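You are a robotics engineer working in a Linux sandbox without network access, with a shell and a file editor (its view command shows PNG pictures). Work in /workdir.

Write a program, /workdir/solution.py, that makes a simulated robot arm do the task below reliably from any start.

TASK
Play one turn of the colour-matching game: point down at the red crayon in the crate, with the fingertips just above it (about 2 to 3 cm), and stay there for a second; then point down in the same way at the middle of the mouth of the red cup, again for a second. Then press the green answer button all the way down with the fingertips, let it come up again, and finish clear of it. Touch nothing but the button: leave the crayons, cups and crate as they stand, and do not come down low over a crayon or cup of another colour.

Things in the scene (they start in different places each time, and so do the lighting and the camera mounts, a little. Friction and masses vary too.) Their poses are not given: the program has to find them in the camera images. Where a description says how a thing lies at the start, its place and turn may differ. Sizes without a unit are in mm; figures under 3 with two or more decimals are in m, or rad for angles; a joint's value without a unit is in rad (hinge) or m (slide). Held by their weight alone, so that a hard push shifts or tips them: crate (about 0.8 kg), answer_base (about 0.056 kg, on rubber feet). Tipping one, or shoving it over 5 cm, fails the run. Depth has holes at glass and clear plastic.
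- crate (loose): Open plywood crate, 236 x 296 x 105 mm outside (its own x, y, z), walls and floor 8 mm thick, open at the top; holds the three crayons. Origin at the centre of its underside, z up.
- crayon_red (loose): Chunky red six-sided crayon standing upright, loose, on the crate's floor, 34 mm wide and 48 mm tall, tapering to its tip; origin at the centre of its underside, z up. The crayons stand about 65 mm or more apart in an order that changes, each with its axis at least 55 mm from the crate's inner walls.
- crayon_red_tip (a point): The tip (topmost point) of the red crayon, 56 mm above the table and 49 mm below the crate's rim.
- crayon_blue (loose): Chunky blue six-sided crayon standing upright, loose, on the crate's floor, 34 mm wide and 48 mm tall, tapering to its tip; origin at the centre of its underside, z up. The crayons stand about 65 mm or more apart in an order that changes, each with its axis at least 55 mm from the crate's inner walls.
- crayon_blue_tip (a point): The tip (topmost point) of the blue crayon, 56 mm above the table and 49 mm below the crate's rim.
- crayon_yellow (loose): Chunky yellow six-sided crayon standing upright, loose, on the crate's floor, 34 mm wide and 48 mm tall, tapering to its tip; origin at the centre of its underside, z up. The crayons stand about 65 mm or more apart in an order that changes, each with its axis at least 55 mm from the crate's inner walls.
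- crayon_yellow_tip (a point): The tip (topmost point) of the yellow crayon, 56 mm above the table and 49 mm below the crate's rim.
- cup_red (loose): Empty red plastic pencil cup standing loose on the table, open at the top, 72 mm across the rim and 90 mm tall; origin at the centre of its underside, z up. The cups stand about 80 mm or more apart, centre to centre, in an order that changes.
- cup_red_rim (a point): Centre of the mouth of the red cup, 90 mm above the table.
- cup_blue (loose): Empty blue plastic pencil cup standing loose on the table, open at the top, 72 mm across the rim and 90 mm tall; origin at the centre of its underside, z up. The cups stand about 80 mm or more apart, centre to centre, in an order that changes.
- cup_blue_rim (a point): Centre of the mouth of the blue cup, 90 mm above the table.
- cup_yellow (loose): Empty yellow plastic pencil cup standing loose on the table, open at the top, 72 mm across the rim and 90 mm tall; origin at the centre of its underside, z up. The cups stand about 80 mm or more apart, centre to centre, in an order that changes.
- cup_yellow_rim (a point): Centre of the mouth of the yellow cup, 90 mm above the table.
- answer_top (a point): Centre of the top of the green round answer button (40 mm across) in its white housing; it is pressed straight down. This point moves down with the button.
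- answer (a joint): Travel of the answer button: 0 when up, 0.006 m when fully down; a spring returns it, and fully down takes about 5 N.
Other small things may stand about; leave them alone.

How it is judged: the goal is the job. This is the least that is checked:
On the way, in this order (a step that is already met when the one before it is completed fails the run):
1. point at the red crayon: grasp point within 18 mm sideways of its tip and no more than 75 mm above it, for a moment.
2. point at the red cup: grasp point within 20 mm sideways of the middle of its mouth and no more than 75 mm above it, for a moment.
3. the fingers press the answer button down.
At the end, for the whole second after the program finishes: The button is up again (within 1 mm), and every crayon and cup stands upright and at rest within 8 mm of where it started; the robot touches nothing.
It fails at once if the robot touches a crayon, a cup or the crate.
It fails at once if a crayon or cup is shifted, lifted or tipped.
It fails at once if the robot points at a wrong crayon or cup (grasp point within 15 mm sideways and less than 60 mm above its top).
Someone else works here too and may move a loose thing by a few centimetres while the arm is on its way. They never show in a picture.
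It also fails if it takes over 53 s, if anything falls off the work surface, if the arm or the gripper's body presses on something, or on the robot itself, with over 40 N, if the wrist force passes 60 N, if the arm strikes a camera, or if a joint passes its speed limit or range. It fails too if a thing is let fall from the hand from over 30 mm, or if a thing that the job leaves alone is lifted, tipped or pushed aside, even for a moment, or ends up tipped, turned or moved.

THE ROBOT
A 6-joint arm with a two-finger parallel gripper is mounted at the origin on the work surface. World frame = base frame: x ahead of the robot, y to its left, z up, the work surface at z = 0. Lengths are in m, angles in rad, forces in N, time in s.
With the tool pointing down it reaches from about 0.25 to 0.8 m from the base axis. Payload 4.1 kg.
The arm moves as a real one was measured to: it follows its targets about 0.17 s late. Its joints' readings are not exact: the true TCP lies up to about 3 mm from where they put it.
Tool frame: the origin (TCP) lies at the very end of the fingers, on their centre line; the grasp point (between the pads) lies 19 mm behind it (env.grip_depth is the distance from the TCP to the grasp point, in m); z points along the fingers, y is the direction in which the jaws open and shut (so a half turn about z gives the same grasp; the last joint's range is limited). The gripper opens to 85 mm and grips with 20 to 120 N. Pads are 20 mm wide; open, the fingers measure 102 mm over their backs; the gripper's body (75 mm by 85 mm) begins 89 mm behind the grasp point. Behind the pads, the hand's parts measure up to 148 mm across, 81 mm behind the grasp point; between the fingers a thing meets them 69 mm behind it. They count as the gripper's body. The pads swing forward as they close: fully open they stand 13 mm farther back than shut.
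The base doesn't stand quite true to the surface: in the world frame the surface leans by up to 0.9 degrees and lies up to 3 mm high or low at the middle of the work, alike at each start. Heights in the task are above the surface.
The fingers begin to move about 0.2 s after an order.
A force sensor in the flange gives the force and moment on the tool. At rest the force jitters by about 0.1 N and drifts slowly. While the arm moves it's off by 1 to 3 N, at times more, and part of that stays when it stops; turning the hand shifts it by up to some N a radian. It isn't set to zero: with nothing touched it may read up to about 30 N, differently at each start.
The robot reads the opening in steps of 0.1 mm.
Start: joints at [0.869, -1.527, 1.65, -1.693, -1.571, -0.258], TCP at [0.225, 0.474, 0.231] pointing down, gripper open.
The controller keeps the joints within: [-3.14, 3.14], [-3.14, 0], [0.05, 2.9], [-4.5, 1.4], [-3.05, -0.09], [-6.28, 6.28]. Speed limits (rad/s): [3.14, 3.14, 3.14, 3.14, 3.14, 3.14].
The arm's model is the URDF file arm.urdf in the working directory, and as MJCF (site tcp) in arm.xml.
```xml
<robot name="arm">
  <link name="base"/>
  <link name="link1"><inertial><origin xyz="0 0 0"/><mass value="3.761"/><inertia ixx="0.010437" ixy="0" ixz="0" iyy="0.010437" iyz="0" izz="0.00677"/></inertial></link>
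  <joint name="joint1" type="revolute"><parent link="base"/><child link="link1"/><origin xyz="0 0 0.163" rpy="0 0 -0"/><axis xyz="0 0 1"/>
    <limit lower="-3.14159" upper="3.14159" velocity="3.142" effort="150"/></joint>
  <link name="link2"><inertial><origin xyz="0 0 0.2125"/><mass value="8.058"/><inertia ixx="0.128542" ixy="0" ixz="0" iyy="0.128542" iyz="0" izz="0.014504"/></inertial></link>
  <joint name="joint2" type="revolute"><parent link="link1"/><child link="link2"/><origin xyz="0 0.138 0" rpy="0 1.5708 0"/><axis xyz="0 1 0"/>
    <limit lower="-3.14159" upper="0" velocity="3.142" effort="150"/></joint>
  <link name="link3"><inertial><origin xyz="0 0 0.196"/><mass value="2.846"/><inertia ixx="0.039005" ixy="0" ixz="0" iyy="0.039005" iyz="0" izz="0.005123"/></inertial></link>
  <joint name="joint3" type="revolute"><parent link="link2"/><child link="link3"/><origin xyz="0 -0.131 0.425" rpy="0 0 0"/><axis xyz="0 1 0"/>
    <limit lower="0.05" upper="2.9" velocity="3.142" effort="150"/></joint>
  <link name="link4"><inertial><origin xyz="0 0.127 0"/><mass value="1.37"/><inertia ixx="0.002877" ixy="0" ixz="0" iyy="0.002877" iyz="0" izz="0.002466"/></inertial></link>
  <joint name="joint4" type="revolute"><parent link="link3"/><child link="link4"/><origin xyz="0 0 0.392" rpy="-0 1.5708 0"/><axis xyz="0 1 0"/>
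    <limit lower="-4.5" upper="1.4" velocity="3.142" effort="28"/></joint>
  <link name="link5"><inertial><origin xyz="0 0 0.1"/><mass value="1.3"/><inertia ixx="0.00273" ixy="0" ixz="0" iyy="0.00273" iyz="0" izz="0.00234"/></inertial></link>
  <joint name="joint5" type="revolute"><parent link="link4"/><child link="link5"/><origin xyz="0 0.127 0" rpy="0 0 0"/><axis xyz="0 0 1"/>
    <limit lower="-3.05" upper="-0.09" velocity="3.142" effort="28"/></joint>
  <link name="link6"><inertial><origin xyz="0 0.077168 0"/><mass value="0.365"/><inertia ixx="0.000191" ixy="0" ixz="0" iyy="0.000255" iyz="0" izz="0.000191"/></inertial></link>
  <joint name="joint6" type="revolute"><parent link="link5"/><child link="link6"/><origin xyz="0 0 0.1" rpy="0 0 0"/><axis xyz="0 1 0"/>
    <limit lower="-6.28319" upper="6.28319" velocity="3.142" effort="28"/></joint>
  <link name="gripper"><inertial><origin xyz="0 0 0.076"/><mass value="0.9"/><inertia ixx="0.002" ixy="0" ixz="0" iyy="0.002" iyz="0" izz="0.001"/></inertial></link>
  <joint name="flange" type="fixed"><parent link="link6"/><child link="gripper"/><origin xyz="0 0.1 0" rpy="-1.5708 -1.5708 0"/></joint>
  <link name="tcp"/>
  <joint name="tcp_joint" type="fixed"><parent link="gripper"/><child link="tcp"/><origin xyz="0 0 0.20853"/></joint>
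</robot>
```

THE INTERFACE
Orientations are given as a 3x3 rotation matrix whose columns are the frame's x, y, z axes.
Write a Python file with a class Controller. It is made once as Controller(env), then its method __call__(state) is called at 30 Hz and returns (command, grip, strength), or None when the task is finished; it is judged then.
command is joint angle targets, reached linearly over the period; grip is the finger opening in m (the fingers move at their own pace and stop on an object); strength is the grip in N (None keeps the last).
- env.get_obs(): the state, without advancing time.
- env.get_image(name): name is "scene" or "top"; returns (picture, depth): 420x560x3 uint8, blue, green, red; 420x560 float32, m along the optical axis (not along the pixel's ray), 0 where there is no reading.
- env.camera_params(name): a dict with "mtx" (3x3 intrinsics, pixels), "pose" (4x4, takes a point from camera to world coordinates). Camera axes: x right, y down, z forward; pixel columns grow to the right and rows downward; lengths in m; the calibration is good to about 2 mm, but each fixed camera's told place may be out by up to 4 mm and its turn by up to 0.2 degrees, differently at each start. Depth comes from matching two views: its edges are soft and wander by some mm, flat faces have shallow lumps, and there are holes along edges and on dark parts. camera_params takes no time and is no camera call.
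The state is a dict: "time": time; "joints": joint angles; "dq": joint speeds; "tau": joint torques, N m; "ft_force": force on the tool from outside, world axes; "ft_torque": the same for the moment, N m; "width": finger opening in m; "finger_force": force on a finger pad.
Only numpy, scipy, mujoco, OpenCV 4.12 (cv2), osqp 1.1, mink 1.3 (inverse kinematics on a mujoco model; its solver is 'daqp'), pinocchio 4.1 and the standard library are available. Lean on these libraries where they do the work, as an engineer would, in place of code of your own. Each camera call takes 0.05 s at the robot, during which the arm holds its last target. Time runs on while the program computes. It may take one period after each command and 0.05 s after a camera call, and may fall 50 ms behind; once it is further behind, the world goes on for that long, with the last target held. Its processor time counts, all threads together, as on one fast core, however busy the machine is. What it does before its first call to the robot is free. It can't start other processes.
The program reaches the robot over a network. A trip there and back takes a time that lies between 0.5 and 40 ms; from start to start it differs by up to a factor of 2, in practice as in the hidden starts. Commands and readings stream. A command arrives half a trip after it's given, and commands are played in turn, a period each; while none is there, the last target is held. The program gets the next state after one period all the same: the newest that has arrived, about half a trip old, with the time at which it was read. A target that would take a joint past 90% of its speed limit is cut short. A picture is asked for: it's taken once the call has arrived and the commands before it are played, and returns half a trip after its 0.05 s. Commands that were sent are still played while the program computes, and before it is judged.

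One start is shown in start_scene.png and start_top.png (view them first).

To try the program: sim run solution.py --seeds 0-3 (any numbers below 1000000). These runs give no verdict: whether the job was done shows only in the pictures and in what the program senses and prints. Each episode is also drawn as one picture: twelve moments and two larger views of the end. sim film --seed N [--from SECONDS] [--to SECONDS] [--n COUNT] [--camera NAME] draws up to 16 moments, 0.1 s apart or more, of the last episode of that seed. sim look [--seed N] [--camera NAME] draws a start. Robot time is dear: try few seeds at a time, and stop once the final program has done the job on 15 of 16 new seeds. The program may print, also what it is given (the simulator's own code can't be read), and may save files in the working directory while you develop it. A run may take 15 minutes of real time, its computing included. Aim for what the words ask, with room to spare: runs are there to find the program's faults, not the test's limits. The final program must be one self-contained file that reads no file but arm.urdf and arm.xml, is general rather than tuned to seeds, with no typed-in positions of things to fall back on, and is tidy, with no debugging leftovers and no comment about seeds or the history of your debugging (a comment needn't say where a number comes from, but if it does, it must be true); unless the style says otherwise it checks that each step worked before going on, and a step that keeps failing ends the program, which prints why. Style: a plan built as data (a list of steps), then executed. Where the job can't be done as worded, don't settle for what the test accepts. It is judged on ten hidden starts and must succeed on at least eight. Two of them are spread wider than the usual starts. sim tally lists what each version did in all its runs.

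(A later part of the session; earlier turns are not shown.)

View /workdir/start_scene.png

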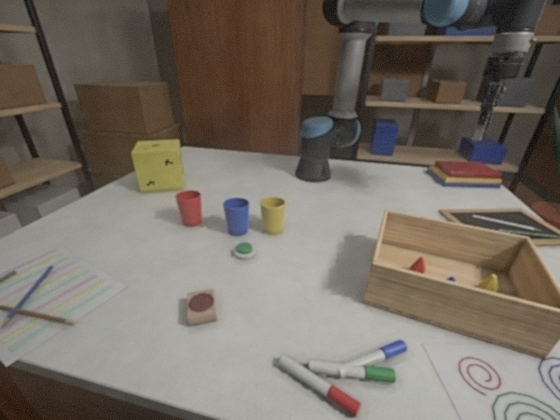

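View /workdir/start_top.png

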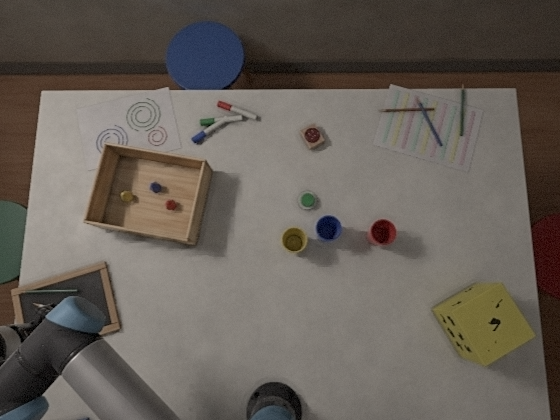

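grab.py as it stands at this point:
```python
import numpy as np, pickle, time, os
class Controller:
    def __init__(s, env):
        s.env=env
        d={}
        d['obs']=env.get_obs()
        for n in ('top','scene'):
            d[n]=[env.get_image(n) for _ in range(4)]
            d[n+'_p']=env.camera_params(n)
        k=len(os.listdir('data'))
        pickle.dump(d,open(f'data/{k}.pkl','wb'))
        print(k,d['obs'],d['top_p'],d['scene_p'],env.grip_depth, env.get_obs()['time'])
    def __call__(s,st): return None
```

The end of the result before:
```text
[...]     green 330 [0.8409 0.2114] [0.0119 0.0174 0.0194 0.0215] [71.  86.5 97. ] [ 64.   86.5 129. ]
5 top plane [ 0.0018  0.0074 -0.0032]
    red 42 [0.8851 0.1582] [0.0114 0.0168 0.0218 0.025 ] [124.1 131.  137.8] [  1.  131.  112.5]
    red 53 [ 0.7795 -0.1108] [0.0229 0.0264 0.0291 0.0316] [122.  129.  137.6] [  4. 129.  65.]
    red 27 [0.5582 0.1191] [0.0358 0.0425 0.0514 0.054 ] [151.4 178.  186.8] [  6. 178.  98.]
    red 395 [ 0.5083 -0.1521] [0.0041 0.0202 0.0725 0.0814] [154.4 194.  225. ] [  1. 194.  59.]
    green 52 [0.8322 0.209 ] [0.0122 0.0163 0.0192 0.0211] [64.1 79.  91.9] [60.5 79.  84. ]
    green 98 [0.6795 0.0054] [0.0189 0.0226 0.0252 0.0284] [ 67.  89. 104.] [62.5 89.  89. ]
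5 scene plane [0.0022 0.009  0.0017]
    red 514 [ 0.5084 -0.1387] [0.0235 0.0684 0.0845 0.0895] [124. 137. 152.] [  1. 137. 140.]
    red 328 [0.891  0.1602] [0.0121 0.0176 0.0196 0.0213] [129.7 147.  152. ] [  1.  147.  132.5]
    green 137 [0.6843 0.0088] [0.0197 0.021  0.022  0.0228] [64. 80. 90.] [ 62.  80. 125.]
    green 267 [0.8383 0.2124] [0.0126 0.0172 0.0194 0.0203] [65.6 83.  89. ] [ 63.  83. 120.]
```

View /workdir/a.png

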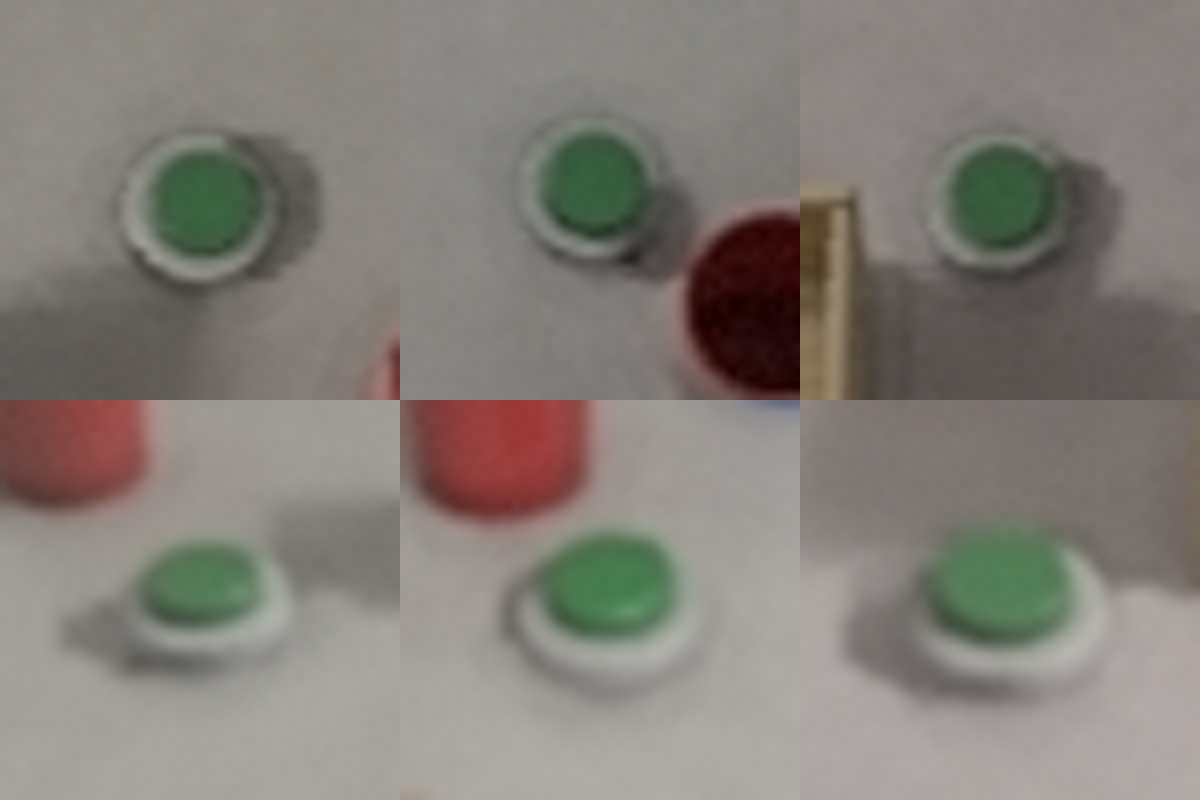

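```bash
cd /workdir; cat > solution.py <<'E'
"""One turn of the colour-matching game.

The shut fingers point at the red crayon and at the red cup, then press the answer
button. Things may be moved meanwhile, so each target is looked at again just before
the hand comes down on it, and once more afterwards to check the step.
"""
import os
from collections import namedtuple

import cv2
import mink
import mujoco
import numpy as np
from scipy.optimize import least_squares

Step = namedtuple("Step", "action target")
PLAN = [
    Step("survey", "scene"),
    Step("point", "crayon"),
    Step("point", "cup"),
    Step("press", "button"),
]
TRIES = 3

PERIOD = 1 / 30
CAMERAS = ("top", "scene")

# The things (m). Heights are above the work surface.
CRATE_HALF = np.array([0.118, 0.148])
CRATE_WALL = 0.008
CRATE_HEIGHT = 0.105
CRAYON_TIP = 0.056
CRAYON_RADIUS = 0.017
CUP_HEIGHT = 0.090
CUP_RIM_RADIUS = 0.036
CUP_FOOT_RADIUS = 0.028
BUTTON_RADIUS = 0.020
BUTTON_TRAVEL = 0.006

# Fingertip heights and gaps (m), speeds (m/s, rad/s), times (s) and forces (N).
TRAVEL_HEIGHT = 0.165
POINT_GAP = 0.025
PRESS_GAP = 0.010
MOVED = 0.007
TRAVEL_SPEED = 0.30
DESCENT_SPEED = 0.12
PRESS_SPEED = 0.006
TURN_SPEED = 1.0
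POINT_TIME = 1.2
PRESS_FORCE = 10.0
BUMP_FORCE = 12.0

# The shut hand as boxes: where each begins behind the fingertips, half sizes in tool x, y.
HAND_BOXES = [(0.0, 0.012, 0.018), (0.035, 0.020, 0.045), (0.060, 0.020, 0.074),
              (0.105, 0.043, 0.074)]
AMPLE_CLEARANCE = 0.030


class StepFailed(Exception):
    """A step did not work; the message says why."""


def rotation2(angle):
    c, s = np.cos(angle), np.sin(angle)
    return np.array([[c, -s], [s, c]])


def blobs(mask, min_pixels):
    """Pixel indices of each connected region of the mask, largest first."""
    _, labels, stats, _ = cv2.connectedComponentsWithStats(mask.astype(np.uint8))
    areas = stats[1:, cv2.CC_STAT_AREA]
    flat = np.flatnonzero(mask)
    owner = labels.ravel()[flat]
    return [np.unravel_index(flat[owner == i + 1], mask.shape)
            for i in np.argsort(-areas) if areas[i] >= min_pixels]


def thin(points, count):
    return points[::max(1, len(points) // count)]


# ---------------------------------------------------------------- perception

class Camera:
    """A fixed camera with its own fit of the work surface."""

    def __init__(self, env, name):
        self.env, self.name = env, name
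        params = env.camera_params(name)
        self.mtx, pose = params["mtx"], params["pose"]
        self.origin = pose[:3, 3].copy()
        rows, cols = np.mgrid[:420, :560]
        pixels = np.dstack([cols, rows, np.ones_like(rows)])
        self.rays = (pixels @ (pose[:3, :3] @ np.linalg.inv(self.mtx)).T).astype(np.float32)
        self.plane = None

    def capture(self, frames):
        """A view averaged over some frames; the first one also fits the surface."""
        shots = [self.env.get_image(self.name) for _ in range(frames)]
        picture = sum(p.astype(np.float32) for p, _ in shots) / frames
        readings = sum((d > 0).astype(np.float32) for _, d in shots)
        depth = sum(d for _, d in shots) / np.maximum(readings, 1)
        depth[depth <= 0] = np.nan
        points = self.rays * depth[..., None] + self.origin.astype(np.float32)
        if self.plane is None:
            self.plane = self.fit_surface(points)
        return View(self, picture, points)

    @staticmethod
    def fit_surface(points):
        """Coefficients (a, b, c) of the work surface z = a x + b y + c."""
        p = points[::3, ::3].reshape(-1, 3).astype(float)
        reach = np.hypot(p[:, 0], p[:, 1])
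        p = p[(abs(p[:, 2]) < 0.03) & (p[:, 0] > 0.2) & (reach < 0.85)]
        basis = np.c_[p[:, :2], np.ones(len(p))]
        keep = np.ones(len(p), bool)
        for band in (0.010, 0.006, 0.004, 0.004, 0.004):
            plane = np.linalg.lstsq(basis[keep], p[keep, 2], rcond=None)[0]
            keep = abs(basis @ plane - p[:, 2]) < band
        return plane

    def on_level(self, pixels, height):
        """Where the pixels' rays cross the given height above the surface (x, y)."""
        normal = np.array([-self.plane[0], -self.plane[1], 1.0])
        rays = self.rays[pixels]
        length = (self.plane[2] + height - normal @ self.origin) / (rays @ normal)
        return self.origin[:2] + rays[:, :2] * length[:, None]


class View:
    """One look through a camera. Each finder returns None unless it sees its thing well."""

    def __init__(self, camera, picture, points):
        self.camera = camera
        a, b, c = camera.plane.astype(np.float32)
        self.xy = points[..., :2]
        self.height = points[..., 2] - (a * points[..., 0] + b * points[..., 1] + c)
        blue, green, red = cv2.split(cv2.GaussianBlur(picture, (3, 3), 0.6) + 2)
        self.red = (red > 1.8 * green) & (red > 1.8 * blue)
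        self.green = (green > 1.17 * red) & (green > 1.12 * blue)
        self.wood = (red > 1.2 * blue) & (red > 1.08 * green) & ~self.red
        self.on_table = (self.height > -0.015) & (self.height < CRATE_HEIGHT + 0.015) \
            & (np.hypot(points[..., 0], points[..., 1]) < 0.95)

    def coloured_blobs(self, colour, min_pixels):
        """Regions of a colour on the table, small holes in the depth included."""
        near_table = cv2.dilate(self.on_table.astype(np.uint8), np.ones((5, 5), np.uint8)) > 0
        holes = np.isnan(self.height) & near_table
        return blobs(colour & (self.on_table | holes), min_pixels)

    def obstacles(self):
        """Points (x, y, height) of whatever stands up from the table."""
        tall = self.on_table & (self.height > 0.035)
        return np.c_[self.xy[tall], self.height[tall]]

    def crate(self, guess=None):
        """The crate's (x, y, yaw), from a rectangle fitted to its walls."""
        walls = self.wood & self.on_table & (self.height > 0.07)
        if guess is None:
            joined = cv2.dilate(walls.astype(np.uint8), np.ones((5, 5), np.uint8)) > 0
            for pixels in blobs(joined, 300):
                xy = self.xy[pixels][walls[pixels]]
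                centre, size, angle = cv2.minAreaRect(xy)
                if np.allclose(sorted(size), 2 * CRATE_HALF, atol=0.04):
                    guess = [*centre, np.radians(angle + 90 * (size[0] > size[1]))]
                    break
            else:
                return None
        xy = self.xy[walls]
        xy = thin(xy[np.linalg.norm(xy - guess[:2], axis=1) < 0.25], 400)
        if len(xy) < 100:
            return None

        def beyond_walls(pose):
            return abs((xy - pose[:2]) @ rotation2(pose[2])) - (CRATE_HALF - CRATE_WALL / 2)

        fit = least_squares(lambda pose: beyond_walls(pose).max(axis=1), guess,
                            loss="soft_l1", f_scale=0.003, max_nfev=30)
        on_wall = (abs(beyond_walls(fit.x)) < 0.008).mean(axis=0)
        return fit.x if on_wall.min() > 0.12 and on_wall.sum() > 0.75 else None

    def crayon(self, crate):
        """The red crayon's (x, y): the middle of its outline, seen from above."""
        if self.camera.name != "top" or crate is None:
            return None
        for pixels in self.coloured_blobs(self.red, 20):
            xy = self.camera.on_level(pixels, CRAYON_TIP / 2)
            centre = xy.mean(axis=0)
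            inside = (abs((centre - crate[:2]) @ rotation2(crate[2])) < CRATE_HALF - 0.02).all()
            narrow, wide = 2 * np.sqrt(np.linalg.eigvalsh(np.cov(xy.T)))
            whole = narrow > 0.7 * CRAYON_RADIUS and wide < 1.5 * CRAYON_RADIUS
            if inside and whole:
                return centre
        return None

    def cup(self):
        """The red cup's (x, y), from a cone fitted to its wall."""
        for pixels in self.coloured_blobs(self.red, 120):
            height = self.height[pixels]
            wall = height > 0.025
            if (height > 0.7 * CUP_HEIGHT).sum() < 25:
                continue
            xy = self.xy[pixels][wall].astype(float)
            radius = np.interp(height[wall], [0, CUP_HEIGHT], [CUP_FOOT_RADIUS, CUP_RIM_RADIUS])
            start = cv2.minEnclosingCircle(xy.astype(np.float32))[0]
            fit = least_squares(lambda c: np.linalg.norm(xy - c, axis=1) - radius, start,
                                loss="soft_l1", f_scale=0.003, max_nfev=30)
            bearings = np.arctan2(*(xy - fit.x).T)
            sectors = np.histogram(bearings, 12, (-np.pi, np.pi))[0]
            if np.median(abs(fit.fun)) < 0.005 and (sectors >= 3).sum() >= 8:
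                return fit.x
        return None

    def button(self):
        """The button's (x, y, height): a round green patch of the right size."""
        best, best_error = None, 0.25
        for pixels in self.coloured_blobs(self.green, 40):
            heights = self.height[pixels]
            heights = heights[np.isfinite(heights)]
            if len(heights) < 20:
                continue
            height = np.percentile(heights, 65)
            xy = self.camera.on_level(pixels, np.median(heights))
            radii = 2 * np.sqrt(np.linalg.eigvalsh(np.cov(xy.T)))
            error = abs(radii / BUTTON_RADIUS - 1).max()
            if 0.012 < height < 0.045 and error < best_error:
                best, best_error = np.array([*xy.mean(axis=0), height]), error
        return best


class World:
    """Where the things were last seen, from both cameras."""

    def __init__(self, env):
        self.cameras = [Camera(env, name) for name in CAMERAS]
        self.shift = np.zeros((2, 2))
        self.things = {}
        self.obstacles = np.empty((0, 3))

    def sightings(self, view):
        crate = view.crate(self.things.get("crate"))
        if crate is None:
            crate = view.crate()
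        crayon = view.crayon(self.things.get("crate") if crate is None else crate)
        found = {"crate": crate, "crayon": crayon, "cup": view.cup(), "button": view.button()}
        return {name: pose for name, pose in found.items() if pose is not None}

    def look(self, frames=2, register=False):
        """Update the things in sight and return their names.

        With register, the cameras' disagreement is first measured and split between them.
        """
        views = [camera.capture(frames) for camera in self.cameras]
        found = [self.sightings(view) for view in views]
        top, scene = found
        if register:
            gaps = [top[name][:2] - scene[name][:2] for name in top if name in scene]
            if gaps:
                self.shift = np.outer([-0.5, 0.5], np.median(gaps, axis=0))
        clouds = [view.obstacles() for view in views]
        for shift, sightings, cloud in zip(self.shift, found, clouds):
            cloud[:, :2] += shift
            for pose in sightings.values():
                pose[:2] += shift
        self.obstacles = np.vstack(clouds)
        seen = {*top, *scene}
        for name in seen:
            poses = [sightings[name] for sightings in found if name in sightings]
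            self.things[name] = poses[0] if name == "crate" else np.mean(poses, axis=0)
        return seen

    def place(self, xy, height):
        """The world point at a height above the surface."""
        plane = np.mean([camera.plane for camera in self.cameras], axis=0)
        return np.array([xy[0], xy[1], plane @ [xy[0], xy[1], 1.0] + height])
E
cat > t.py <<'E'
import pickle,numpy as np,cv2,time,sys
import solution as S
np.set_printoptions(precision=4,suppress=True,linewidth=200)
class Env:
    def __init__(s,d): s.d=d;s.i=0
    def camera_params(s,n): return s.d[n+'_p']
    def get_image(s,n): s.i+=1; return s.d[n][s.i%4]
for k in range(6):
    w=S.World(Env(pickle.load(open(f'data/{k}.pkl','rb'))))
    t=time.time();w.look(4,True);t1=time.time();w.look();print(k,t1-t,time.time()-t1,w.shift[1]*2)
    for c in w.cameras:
        v=c.capture(2);print('  ',c.name,w.sightings(v))
        for nm,m,h in(('red',v.red,.028),('green',v.green,.021)):
          for px in v.coloured_blobs(m,20):
            xy=c.on_level(px,h);print('        ',nm,len(xy),xy.mean(0),2*np.sqrt(np.linalg.eigvalsh(np.cov(xy.T))))
E
python3 t.py
```

```text
0 0.0618898868560791 0.040319204330444336 [0.001  0.0036]
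   top {'crate': array([0.5038, 0.3032, 2.8027]), 'crayon': array([0.4178, 0.2539]), 'cup': array([ 0.4933, -0.2671]), 'button': array([ 0.5712, -0.1833,  0.0218])}
         red 447 [ 0.5032 -0.2841] [0.0341 0.0353]
         red 63 [0.4178 0.2539] [0.0122 0.0134]
         red 44 [0.8833 0.1565] [0.0094 0.0178]
         green 141 [ 0.5712 -0.1833] [0.0196 0.0203]
         green 83 [0.8328 0.2097] [0.0122 0.0218]
   scene {'crate': array([0.5029, 0.3024, 2.7927]), 'cup': array([ 0.4906, -0.275 ]), 'button': array([ 0.5713, -0.1826,  0.0209])}
         red 502 [-0.1867  0.6376] [0.0876 0.1175]
         red 428 [ 0.4333 -0.3022] [0.0279 0.1187]
         red 187 [0.8948 0.1579] [0.006  0.0202]
         red 106 [0.4181 0.256 ] [0.0123 0.0401]
         green 339 [0.8404 0.2092] [0.0118 0.0237]
         green 104 [ 0.5721 -0.1822] [0.0175 0.0227]
1 0.04370927810668945 0.03585076332092285 [-0.0097  0.0058]
   top {'crate': array([0.594 , 0.2745, 0.2214]), 'crayon': array([0.6561, 0.2403]), 'button': array([ 0.6969, -0.0372,  0.0238])}
         red 407 [ 0.5832 -0.3954] [0.0339 0.0357]
         red 62 [0.6561 0.2403] [0.013  0.0149]
         red 33 [0.8757 0.167 ] [0.006  0.0194]
         green 135 [ 0.6975 -0.0372] [0.0197 0.0218]
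         green 96 [0.3122 0.6582] [0.0049 0.0543]
         green 60 [0.8276 0.218 ] [0.0095 0.0217]
         green 22 [0.3248 0.6315] [0.0019 0.0303]
   scene {'crate': array([0.6024, 0.2652, 0.2245]), 'cup': array([ 0.5722, -0.3817]), 'button': array([ 0.7092, -0.0418,  0.0219])}
         red 905 [ 0.5356 -0.4147] [0.0342 0.1332]
         red 561 [-0.1749  0.633 ] [0.0962 0.1166]
         red 416 [0.9003 0.1572] [0.0103 0.0229]
         red 218 [ 0.7876 -0.1089] [0.0155 0.0201]
         green 431 [0.8442 0.2097] [0.0133 0.0247]
         green 247 [ 0.7089 -0.0419] [0.0196 0.0243]
         green 132 [0.3348 0.6039] [0.0174 0.0444]
2 0.052385568618774414 0.04084968566894531 [-0.003   0.0021]
   top {'crate': array([0.4611, 0.2674, 0.4667]), 'crayon': array([0.3814, 0.3278]), 'cup': array([ 0.502 , -0.1381]), 'button': array([ 0.5622, -0.027 ,  0.0229])}
         red 407 [ 0.5142 -0.1498] [0.0337 0.0341]
         red 69 [-0.0503  0.549 ] [0.006  0.0347]
         red 63 [0.3814 0.3278] [0.013  0.0133]
         red 47 [0.8826 0.1562] [0.0091 0.0178]
         green 151 [ 0.5624 -0.027 ] [0.0202 0.022 ]
         green 93 [0.8327 0.2085] [0.0131 0.0239]
   scene {'crate': array([0.4646, 0.2699, 0.4743]), 'cup': array([ 0.5055, -0.1403]), 'button': array([ 0.5677, -0.0219,  0.0215])}
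         red 672 [ 0.4596 -0.157 ] [0.033  0.1211]
         red 601 [-0.1747  0.6343] [0.0897 0.1237]
         red 332 [0.8996 0.1586] [0.01   0.0221]
         red 139 [0.3815 0.3336] [0.0141 0.0516]
         red 90 [ 0.7886 -0.1126] [0.0108 0.0168]
         green 405 [0.8436 0.2112] [0.0141 0.0247]
         green 135 [ 0.5682 -0.0218] [0.0196 0.0248]
3 0.052788734436035156 0.035933732986450195 [-0.0002 -0.0042]
   top {'crate': array([0.5434, 0.1754, 2.8235]), 'crayon': array([0.6274, 0.2407]), 'cup': array([ 0.4703, -0.3905]), 'button': array([ 0.7138, -0.087 ,  0.0211])}
         red 423 [ 0.4781 -0.4175] [0.0339 0.0357]
         red 59 [0.6274 0.2407] [0.0121 0.0145]
         red 41 [0.8864 0.1593] [0.0079 0.0176]
         green 124 [ 0.7136 -0.0869] [0.0193 0.0204]
         green 80 [0.8361 0.2114] [0.0122 0.0219]
   scene {'crate': array([0.5433, 0.1771, 2.8177]), 'cup': array([ 0.4642, -0.3937]), 'button': array([ 0.7135, -0.0826,  0.0218])}
         red 698 [-0.1757  0.6341] [0.0998 0.1226]
         red 544 [ 0.422  -0.4269] [0.0322 0.1416]
         red 329 [0.8992 0.1595] [0.0098 0.0223]
         green 374 [0.8433 0.212 ] [0.0134 0.0239]
         green 190 [ 0.7132 -0.0828] [0.019  0.0227]
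4 0.048770904541015625 0.038567304611206055 [-0.0083 -0.0026]
   top {'crate': array([0.543, 0.191, 2.52 ]), 'button': array([ 0.643 , -0.0921,  0.0211])}
         red 385 [ 0.5939 -0.1586] [0.0331 0.0342]
         red 44 [0.8806 0.1584] [0.008  0.0193]
         red 38 [0.5248 0.1232] [0.0097 0.0114]
         green 137 [ 0.6428 -0.0921] [0.0202 0.0206]
         green 118 [0.3165 0.6496] [0.0048 0.0629]
         green 86 [0.8319 0.2102] [0.0124 0.023 ]
   scene {'crate': array([0.5488, 0.1911, 2.5232]), 'cup': array([ 0.5812, -0.1513]), 'button': array([ 0.651 , -0.0895,  0.0214])}
         red 843 [ 0.5423 -0.1688] [0.0338 0.1107]
         red 632 [-0.1774  0.6328] [0.0961 0.1186]
         red 374 [0.8998 0.1574] [0.0098 0.0229]
         red 222 [ 0.789  -0.1098] [0.0166 0.0201]
         green 407 [0.8439 0.2104] [0.013  0.0249]
         green 177 [ 0.6511 -0.0894] [0.0195 0.0241]
         green 82 [0.3408 0.6017] [0.0076 0.0527]
5 0.04608964920043945 0.033349037170410156 [-0.0034 -0.0013]
   top {'crate': array([0.523 , 0.1921, 0.0843]), 'cup': array([ 0.4958, -0.1448]), 'button': array([0.6794, 0.0057, 0.023 ])}
         red 502 [-0.0663  0.5987] [0.0127 0.0944]
         red 417 [ 0.5084 -0.1525] [0.0344 0.0348]
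         red 44 [0.8798 0.1557] [0.0086 0.0187]
         red 43 [0.56   0.1193] [0.0111 0.0117]
         green 124 [0.6796 0.0058] [0.0196 0.0201]
         green 74 [0.8303 0.2076] [0.0118 0.0218]
   scene {'crate': array([0.5256, 0.1923, 0.0888]), 'cup': array([ 0.4979, -0.1451]), 'button': array([0.684 , 0.0092, 0.0213])}
         red 577 [-0.191   0.6353] [0.1025 0.121 ]
         red 543 [ 0.4503 -0.1633] [0.0297 0.122 ]
         red 343 [0.8974 0.1593] [0.01   0.0224]
         green 342 [0.841  0.2116] [0.0125 0.0235]
         green 190 [0.6841 0.0092] [0.0187 0.0229]
```

```bash
cd /workdir; python3 - <<'E'
s=open('solution.py').read()
a=s.index('    def crayon(self, crate):');b=s.index('class World:')
s=s[:a]+'''    def crayon(self, crate):
        """The red crayon's (x, y): the middle of its outline, seen from above."""
        if not self.camera.overhead or crate is None:
            return None
        for pixels in self.coloured_blobs(self.red, 20):
            xy = self.camera.on_level(pixels, CRAYON_TIP / 2)
            centre = xy.mean(axis=0)
            inside = (abs((centre - crate[:2]) @ rotation2(crate[2])) < CRATE_HALF - 0.02).all()
            narrow, wide = half_axes(xy) / CRAYON_RADIUS
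            if inside and narrow > 0.58 and wide < 1.5:
                return centre
        return None

    def cup(self):
        """The red cup's (x, y)."""
        fit = self.cup_from_above if self.camera.overhead else self.cup_from_side
        for pixels in self.coloured_blobs(self.red, 120):
            if (self.height[pixels] > 0.6 * CUP_HEIGHT).sum() >= 20:
                centre = fit(pixels)
                if centre is not None:
                    return centre
        return None

    def cup_from_above(self, pixels):
        """A circle fitted to the far half of the outline, which is the rim."""
        mask = np.zeros(self.red.shape, np.uint8)
        mask[pixels] = 1
        outline = cv2.findContours(mask, cv2.RETR_EXTERNAL, cv2.CHAIN_APPROX_NONE)[0][0][:, 0]
        xy = self.camera.on_level((outline[:, 1], outline[:, 0]), CUP_HEIGHT)
        middle = xy.mean(axis=0)
        rim = xy[(xy - middle) @ (middle - self.camera.origin[:2]) > 0]
        fit = least_squares(lambda c: np.linalg.norm(rim - c[:2], axis=1) - c[2],
                            [*middle, CUP_RIM_RADIUS], max_nfev=30)
        whole = 0.85 < fit.x[2] / CUP_RIM_RADIUS < 1.1 and fit.fun.std() < 0.0015 \\
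            and half_axes(self.camera.on_level(pixels, CUP_HEIGHT))[0] > 0.8 * CUP_RIM_RADIUS
        return fit.x[:2] if whole else None

    def cup_from_side(self, pixels):
        """A cone fitted to the wall, which works on a partly hidden cup too."""
        height = self.height[pixels]
        wall = height > 0.025
        xy = self.xy[pixels][wall]
        radius = np.interp(height[wall], [0, CUP_HEIGHT], [CUP_FOOT_RADIUS, CUP_RIM_RADIUS])
        fit = least_squares(lambda c: np.linalg.norm(xy - c, axis=1) - radius,
                            cv2.minEnclosingCircle(xy)[0], loss="soft_l1", f_scale=0.003,
                            max_nfev=30)
        sectors = np.histogram(np.arctan2(*(xy - fit.x).T), 12, (-np.pi, np.pi))[0]
        good = np.median(abs(fit.fun)) < 0.004 and (sectors >= 3).sum() >= 7
        return fit.x if good else None

    def button(self):
        """The button's (x, y, height): a round green patch of the right size."""
        for pixels in self.coloured_blobs(self.green, 40):
            heights = self.height[pixels]
            heights = heights[np.isfinite(heights)]
            if len(heights) < 20:
                continue
            height = np.percentile(heights, 65)
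            xy = self.camera.on_level(pixels, height - BUTTON_TRAVEL / 2)
            narrow, wide = half_axes(xy) / BUTTON_RADIUS
            if 0.012 < height < 0.045 and narrow > 0.85 and wide < 1.35:
                return np.array([*xy.mean(axis=0), height])
        return None


'''+s[b:]
s=s.replace('''def thin(''','''def half_axes(xy):
    """Short and long half axis of the ellipse that the points fill."""
    return 2 * np.sqrt(np.linalg.eigvalsh(np.cov(xy.T)).clip(0))


def thin(''')
s=s.replace("        self.origin = pose[:3, 3].copy()\n","        self.origin = pose[:3, 3].copy()\n        self.overhead = pose[2, 2] < -0.8\n")
s=s.replace("(red > 1.8 * green) & (red > 1.8 * blue)","(red > 1.62 * green) & (red > 1.62 * blue)")
s+='''

# -------------------------------------------------------------------- the arm

def pointing_down(yaw):
    """Tool orientation with the fingers straight down and the x axis at the given yaw."""
    c, s = np.cos(yaw), np.sin(yaw)
    return np.array([[c, s, 0], [s, -c, 0], [0, 0, -1.0]])


def hand_clearance(obstacles, xy, height, yaw):
    """Distance from the shut hand, fingertips at xy and height, to the nearest obstacle point."""
    across = abs((obstacles[:, :2] - xy) @ rotation2(yaw))
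    above = obstacles[:, 2] - height
    gaps = [np.linalg.norm(np.c_[across - (half_x, half_y), start - above].clip(0), axis=1)
            for start, half_x, half_y in HAND_BOXES]
    return np.min(gaps, initial=np.inf)


class Kinematics:
    """The arm's model."""

    LINK_RADII = (0.07, 0.07, 0.06, 0.06, 0.05, 0.05, 0.05, 0.025)

    def __init__(self):
        path = os.path.join(os.path.dirname(os.path.abspath(__file__)), "arm.xml")
        model = mujoco.MjModel.from_xml_path(path if os.path.exists(path) else "arm.xml")
        self.config = mink.Configuration(model)
        self.task = mink.FrameTask("tcp", "site", position_cost=1.0, orientation_cost=0.5)

    def forward(self, joints):
        """Fingertip position and yaw."""
        self.config.update(joints)
        site = self.config.data.site("tcp")
        return site.xpos.copy(), np.arctan2(site.xmat[3], site.xmat[0])

    def inverse(self, position, yaw, seed):
        """Joint angles near the seed that point down at the position, or None."""
        self.config.update(seed)
        self.task.set_target(mink.SE3.from_rotation_and_translation(
            mink.SO3.from_matrix(pointing_down(yaw)), position))
        for _ in range(25):
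            if np.linalg.norm(self.task.compute_error(self.config)) < 1e-4:
                return self.config.q
            step = mink.solve_ik(self.config, [self.task], 1.0, "daqp", damping=1e-4)
            self.config.integrate_inplace(step, 1.0)
        return None

    def sight_gap(self, joints, eye, point):
        """How far the line of sight from eye to point passes from the arm's links."""
        self.config.update(joints)
        data = self.config.data
        shoulder, elbow, wrist1, wrist2, wrist3 = (data.body(f"link{i}").xpos for i in range(2, 7))
        upper_end = shoulder + 0.425 * data.body("link2").xmat[2::3]
        tip = data.site("tcp").xpos
        chain = np.array([shoulder, upper_end, elbow, wrist1, wrist2, wrist3,
                          tip + (0, 0, 0.2), tip + (0, 0, 0.06), tip])
        samples = np.linspace(chain[:-1], chain[1:], 12) - point
        sight = (eye - point) / np.linalg.norm(eye - point)
        return (np.linalg.norm(np.cross(samples, sight), axis=-1) - self.LINK_RADII).min()


class Controller:
    """Executes PLAN. Steps are generators that yield once per control period."""

    def __init__(self, env):
        self.kinematics = Kinematics()
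        self.world = World(env)
        self.state = env.get_obs()
        self.joints = np.array(self.state["joints"])
        self.position, self.yaw = self.kinematics.forward(self.joints)
        self.program = self.execute(PLAN)

    def __call__(self, state):
        self.state = state
        try:
            next(self.program)
        except StopIteration:
            return None
        return self.joints, 0.0, 40.0

    def execute(self, plan):
        for step in plan:
            for attempt in range(1, TRIES + 1):
                try:
                    yield from getattr(self, step.action)(step.target)
                    break
                except StepFailed as reason:
                    print(f"{step.action} {step.target}, try {attempt}: {reason}")
                    yield from self.rise()
            else:
                print(f"Stopped: '{step.action} {step.target}' failed {TRIES} times.")
                return
        print("Done: pointed at the red crayon and the red cup, and pressed the button.")

    # Steps

    def survey(self, _):
        """Shut the fingers and find everything while the arm is still out of the way."""
        yield from self.wait(0.1)
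        missing = {"crate", "crayon", "cup", "button"} - self.world.look(frames=3, register=True)
        if missing:
            raise StepFailed("cannot find: " + ", ".join(sorted(missing)))
        yield from self.wait(0.5)

    def point(self, name):
        """Hold the fingertips just above a thing, then check that it was still there."""
        height = {"crayon": CRAYON_TIP, "cup": CUP_HEIGHT}[name] + POINT_GAP
        xy = yield from self.line_up(name, height)
        yield from self.move(self.world.place(xy, height), speed=DESCENT_SPEED, guarded=True)
        yield from self.wait(POINT_TIME)
        yield from self.rise()
        yield from self.sight(name)
        if np.linalg.norm(self.world.things[name][:2] - xy) > 1.5 * MOVED:
            raise StepFailed("it was moved while the hand came down")

    def press(self, name):
        """Push the button to its stop, let go, and check that it has come up again."""
        xy = yield from self.line_up(name, self.world.things[name][2] - BUTTON_TRAVEL)
        top = self.world.things[name][2]
        yield from self.move(self.world.place(xy, top + PRESS_GAP), speed=DESCENT_SPEED,
                             guarded=True)
        unloaded = yield from self.mean_force(0.3)
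        bottom = self.world.place(xy, top - BUTTON_TRAVEL)[2]
        while self.state["ft_force"][2] - unloaded[2] < PRESS_FORCE:
            if self.position[2] < bottom - 0.010:
                raise StepFailed("the fingers met no stop")
            self.command(self.position - (0, 0, PRESS_SPEED * PERIOD), self.yaw)
            yield
        yield from self.wait(0.2)
        loaded = yield from self.mean_force(0.2)
        stop = self.kinematics.forward(self.state["joints"])[0][2]
        yield from self.move(self.world.place(xy, top + PRESS_GAP), speed=0.04)
        yield from self.rise()
        if loaded[2] - unloaded[2] < 0.7 * PRESS_FORCE or abs(stop - bottom) > 0.010:
            raise StepFailed("the fingers did not rest on the button's stop")
        yield from self.sight(name)
        if self.world.things[name][2] < top - 0.7 * BUTTON_TRAVEL:
            raise StepFailed("the button did not come up again")

    # Looking and lining up

    def line_up(self, name, height):
        """Get above a thing, following it until a fresh look finds it unmoved; return its xy."""
        for _ in range(TRIES + 1):
            xy = self.world.things[name][:2]
            yaw, _ = self.clearest_yaw(xy, height)
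            yield from self.move(self.world.place(xy, TRAVEL_HEIGHT), yaw)
            yield from self.sight(name)
            if np.linalg.norm(self.world.things[name][:2] - xy) < MOVED:
                break
        else:
            raise StepFailed("it keeps moving")
        xy = self.world.things[name][:2]
        yaw, clearance = self.clearest_yaw(xy, height)
        if clearance <= 0:
            raise StepFailed("there is no room for the hand")
        yield from self.move(self.world.place(xy, TRAVEL_HEIGHT), yaw)
        return xy

    def sight(self, name):
        """Get a fresh fix on a thing, stepping aside if the arm hides it."""
        if name in self.world.look():
            return
        for margin in (0.03, 0.07):
            yield from self.move(self.viewpoint(name, margin))
            if name in self.world.look():
                return
        raise StepFailed("it is not in sight")

    def viewpoint(self, name, margin):
        """The nearest place for the hand that leaves the overhead camera a view of the thing."""
        xy = self.world.things[name][:2]
        eye, point = self.world.cameras[0].origin, self.world.place(xy, CRAYON_TIP)
        for distance in np.arange(0.05, 0.35, 0.05):
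            options = []
            for bearing in np.arange(0, 2 * np.pi, np.pi / 4):
                spot = self.world.place(xy + rotation2(bearing) @ (distance, 0), TRAVEL_HEIGHT)
                if 0.33 < np.hypot(*spot[:2]) < 0.79:
                    joints = self.kinematics.inverse(spot, self.yaw, self.joints)
                    if joints is not None:
                        options.append((self.kinematics.sight_gap(joints, eye, point), spot))
            gap, spot = max(options, key=lambda option: option[0], default=(0, None))
            if gap > margin:
                return spot
        raise StepFailed("the arm cannot get out of the camera's way")

    def clearest_yaw(self, xy, height):
        """The hand's yaw with the most room around it, and that room; small turns win ties."""
        cloud = self.world.obstacles
        reach = np.linalg.norm(cloud[:, :2] - xy, axis=1)
        cloud = thin(cloud[(reach < 0.12) & (cloud[:, 2] > height)], 800)
        turns = np.radians(np.arange(-90, 91, 6))
        room = np.array([hand_clearance(cloud, xy, height, self.yaw + turn) for turn in turns])
        best = np.argmax(np.minimum(room, AMPLE_CLEARANCE) - 0.001 * abs(turns))
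        return self.yaw + turns[best], room[best]

    # Motion

    def command(self, position, yaw):
        joints = self.kinematics.inverse(position, yaw, self.joints)
        if joints is None:
            raise StepFailed(f"{position.round(3)} is out of reach")
        self.joints, self.position, self.yaw = joints, position, yaw

    def move(self, goal, yaw=None, speed=TRAVEL_SPEED, guarded=False):
        """Go smoothly along a straight line and come to rest; guarded stops at a bump."""
        start, start_yaw, start_force = self.position, self.yaw, self.state["ft_force"]
        turn = 0.0 if yaw is None else yaw - start_yaw
        distance = np.linalg.norm(goal - start)
        duration = max(1.5 * distance / speed, 1.5 * abs(turn) / TURN_SPEED, 2.2 * distance ** 0.5)
        ticks = int(np.ceil(duration / PERIOD))
        for t in np.arange(1, ticks + 1) / max(ticks, 1):
            if guarded and np.linalg.norm(self.state["ft_force"] - start_force) > BUMP_FORCE:
                raise StepFailed("the hand bumped into something")
            share = t * t * (3 - 2 * t)
            self.command(start + share * (goal - start), start_yaw + share * turn)
            yield
        for _ in range(round(1.5 / PERIOD)):
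            if abs(self.state["joints"] - self.joints).max() < 0.002:
                return
            yield
        raise StepFailed("the arm did not get to its target")

    def rise(self):
        goal = self.world.place(self.position[:2], TRAVEL_HEIGHT)
        if goal[2] > self.position[2] + 0.001:
            yield from self.move(goal)

    def wait(self, seconds):
        for _ in range(round(seconds / PERIOD)):
            yield

    def mean_force(self, seconds):
        forces = []
        for _ in self.wait(seconds):
            forces.append(self.state["ft_force"])
            yield
        return np.mean(forces, axis=0)
'''
open('solution.py','w').write(s)
E
cat > tail.py <<'E'

# ---- development logging
import pickle
np.set_printoptions(precision=4,suppress=True,linewidth=200)
_Base=Controller
class _Rec:
    def __init__(s,env): s.env=env;s.shots=[];s.grip_depth=env.grip_depth
    def get_obs(s): return s.env.get_obs()
    def camera_params(s,n): return s.env.camera_params(n)
    def get_image(s,n):
        r=s.env.get_image(n);s.shots.append((n,r));return r
class Controller(_Base):
    def __init__(s,env):
        s.rec=_Rec(env);super().__init__(s.rec);s.log=[];s.looks=[]
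        s.tag='%08d'%(abs(env.camera_params('top')['pose'][0,3])*1e8)
        print('tag',s.tag)
        w=s.world;orig=w.look;og=w.sightings;cur=[]
        def sg(v):
            r=og(v);cur.append(r);return r
        w.sightings=sg
        def look(*a,**k):
            cur.clear();s.rec.shots=[];old=dict(w.things);r=orig(*a,**k)
            s.looks.append((s.state['time'],s.position.copy(),s.joints.copy(),s.rec.shots,dict(w.things)))
            if not old: print('shift',w.shift[1]*2000,{k:v.round(3).tolist() for k,v in w.things.items()})
            else: print('%.1f'%s.state['time'],s.position.round(3),' | '.join(' '.join('%s(%.0f,%.0f)'%(n,*((p[:2]-old.get(n,p)[:2])*1000)) for n,p in c.items()) for c in cur))
            return r
        w.look=look
    def clearest_yaw(s,xy,h):
        r=super().clearest_yaw(xy,h)
        if r[1]<.03: print('   turn %.2f room %.3f'%(r[0]-s.yaw,r[1]))
        return r
    def __call__(s,st):
        r=super().__call__(st)
        s.log.append([st['time'],*s.kinematics.forward(st['joints'])[0],*s.position,*st['ft_force'],st['width']])
        if r is None:
            L=np.array(s.log);b=s.world.things.get('button')
            if b is not None:
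                i=L[:,3].argmin();print('lowest vs button top mm %.1f'%((L[i,3]-s.world.place(b[:2],b[2])[2])*1e3),'button h %.4f'%b[2],'peak dFz %.1f'%(L[:,9].max()-L[max(i-90,0),9]))
            pickle.dump(dict(log=L,looks=s.looks,p={n:s.rec.camera_params(n) for n in CAMERAS},top=s.world.place(b[:2],b[2]) if b is not None else None),open(f'runs/{s.tag}.pkl','wb'))
        return r
E
mkdir -p runs; python3 t.py | grep -v '^        [g]' | grep -v 'red [0-9][0-9][0-9]'
```

```text
0 0.06280827522277832 0.047660112380981445 [0.0035 0.0014]
   top {'crate': array([0.5038, 0.3032, 2.8027]), 'crayon': array([0.4177, 0.2533]), 'cup': array([ 0.4929, -0.2721]), 'button': array([ 0.5717, -0.1836,  0.0218])}
         red 78 [0.4177 0.2533] [0.0137 0.0148]
         red 67 [0.8827 0.1575] [0.0105 0.0214]
         green 141 [ 0.5712 -0.1833] [0.0196 0.0203]
         green 83 [0.8328 0.2097] [0.0122 0.0218]
   scene {'crate': array([0.5029, 0.3024, 2.7927]), 'cup': array([ 0.4894, -0.2743]), 'button': array([ 0.5681, -0.1843,  0.0209])}
         green 339 [0.8404 0.2092] [0.0118 0.0237]
         green 104 [ 0.5721 -0.1822] [0.0175 0.0227]
1 0.04487156867980957 0.03351140022277832 [-0.006   0.0047]
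   top {'crate': array([0.594 , 0.2745, 0.2214]), 'crayon': array([0.6565, 0.241 ]), 'cup': array([ 0.5689, -0.3774]), 'button': array([ 0.6975, -0.0372,  0.0238])}
         red 78 [0.6565 0.241 ] [0.0145 0.0167]
         red 46 [0.8767 0.1681] [0.0082 0.0196]
         red 45 [ 0.7829 -0.1031] [0.0105 0.0187]
         green 135 [ 0.6975 -0.0372] [0.0197 0.0218]
         green 96 [0.3122 0.6582] [0.0049 0.0543]
         green 60 [0.8276 0.218 ] [0.0095 0.0217]
         green 22 [0.3248 0.6315] [0.0019 0.0303]
   scene {'crate': array([0.6024, 0.2652, 0.2245]), 'cup': array([ 0.5721, -0.3817]), 'button': array([ 0.7066, -0.0426,  0.0219])}
         green 431 [0.8442 0.2097] [0.0133 0.0247]
         green 247 [ 0.7089 -0.0419] [0.0196 0.0243]
         green 132 [0.3348 0.6039] [0.0174 0.0444]
2 0.04626178741455078 0.033751726150512695 [-0.0024 -0.0037]
   top {'crate': array([0.4611, 0.2674, 0.4667]), 'crayon': array([0.3815, 0.3284]), 'cup': array([ 0.503 , -0.1431]), 'button': array([ 0.5626, -0.027 ,  0.0229])}
         red 98 [-0.0497  0.5543] [0.0065 0.0401]
         red 86 [0.3815 0.3284] [0.0146 0.0161]
         red 64 [0.8827 0.1562] [0.0103 0.0212]
         green 151 [ 0.5624 -0.027 ] [0.0202 0.022 ]
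         green 93 [0.8327 0.2085] [0.0131 0.0239]
   scene {'crate': array([0.4646, 0.2699, 0.4743]), 'cup': array([ 0.5053, -0.1404]), 'button': array([ 0.5648, -0.0225,  0.0215])}
         green 405 [0.8436 0.2112] [0.0141 0.0247]
         green 135 [ 0.5682 -0.0218] [0.0196 0.0248]
3 0.055535078048706055 0.04425406455993652 [ 0.0043 -0.0036]
   top {'crate': array([0.5434, 0.1754, 2.8235]), 'crayon': array([0.6284, 0.241 ]), 'cup': array([ 0.4695, -0.3979]), 'button': array([ 0.7146, -0.0871,  0.0211])}
         red 79 [0.6284 0.241 ] [0.0143 0.0165]
         red 60 [0.8861 0.1592] [0.0096 0.0213]
         green 124 [ 0.7136 -0.0869] [0.0193 0.0204]
         green 80 [0.8361 0.2114] [0.0122 0.0219]
   scene {'crate': array([0.5433, 0.1771, 2.8177]), 'cup': array([ 0.4642, -0.394 ]), 'button': array([ 0.7109, -0.0838,  0.0218])}
         green 374 [0.8433 0.212 ] [0.0134 0.0239]
         green 190 [ 0.7132 -0.0828] [0.019  0.0227]
4 0.053920745849609375 0.032346487045288086 [-0.0034 -0.0012]
   top {'crate': array([0.543 , 0.191 , 2.5195]), 'crayon': array([0.5246, 0.1231]), 'cup': array([ 0.5785, -0.152 ]), 'button': array([ 0.6436, -0.0923,  0.0211])}
         red 58 [0.8813 0.1586] [0.0092 0.0214]
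         red 55 [0.5246 0.1231] [0.0118 0.0134]
         green 137 [ 0.6428 -0.0921] [0.0202 0.0206]
         green 118 [0.3165 0.6496] [0.0048 0.0629]
         green 86 [0.8319 0.2102] [0.0124 0.023 ]
   scene {'crate': array([0.5488, 0.1911, 2.5232]), 'cup': array([ 0.5811, -0.1512]), 'button': array([ 0.6481, -0.0906,  0.0214])}
         red 29 [0.5003 0.1273] [0.0077 0.0154]
         green 407 [0.8439 0.2104] [0.013  0.0249]
         green 177 [ 0.6511 -0.0894] [0.0195 0.0241]
         green 82 [0.3408 0.6017] [0.0076 0.0527]
5 0.06321167945861816 0.048069000244140625 [-0.001  -0.0023]
   top {'crate': array([0.523 , 0.1921, 0.0843]), 'crayon': array([0.56  , 0.1192]), 'cup': array([ 0.4966, -0.1473]), 'button': array([0.6799, 0.0058, 0.023 ])}
         red 63 [0.8799 0.1562] [0.0103 0.0222]
         red 59 [0.56   0.1192] [0.0132 0.0136]
         green 124 [0.6796 0.0058] [0.0196 0.0201]
         green 74 [0.8303 0.2076] [0.0118 0.0218]
   scene {'crate': array([0.5256, 0.1923, 0.0888]), 'cup': array([ 0.4976, -0.145 ]), 'button': array([0.6811, 0.0085, 0.0213])}
         green 342 [0.841  0.2116] [0.0125 0.0235]
         green 190 [0.6841 0.0092] [0.0187 0.0229]
```

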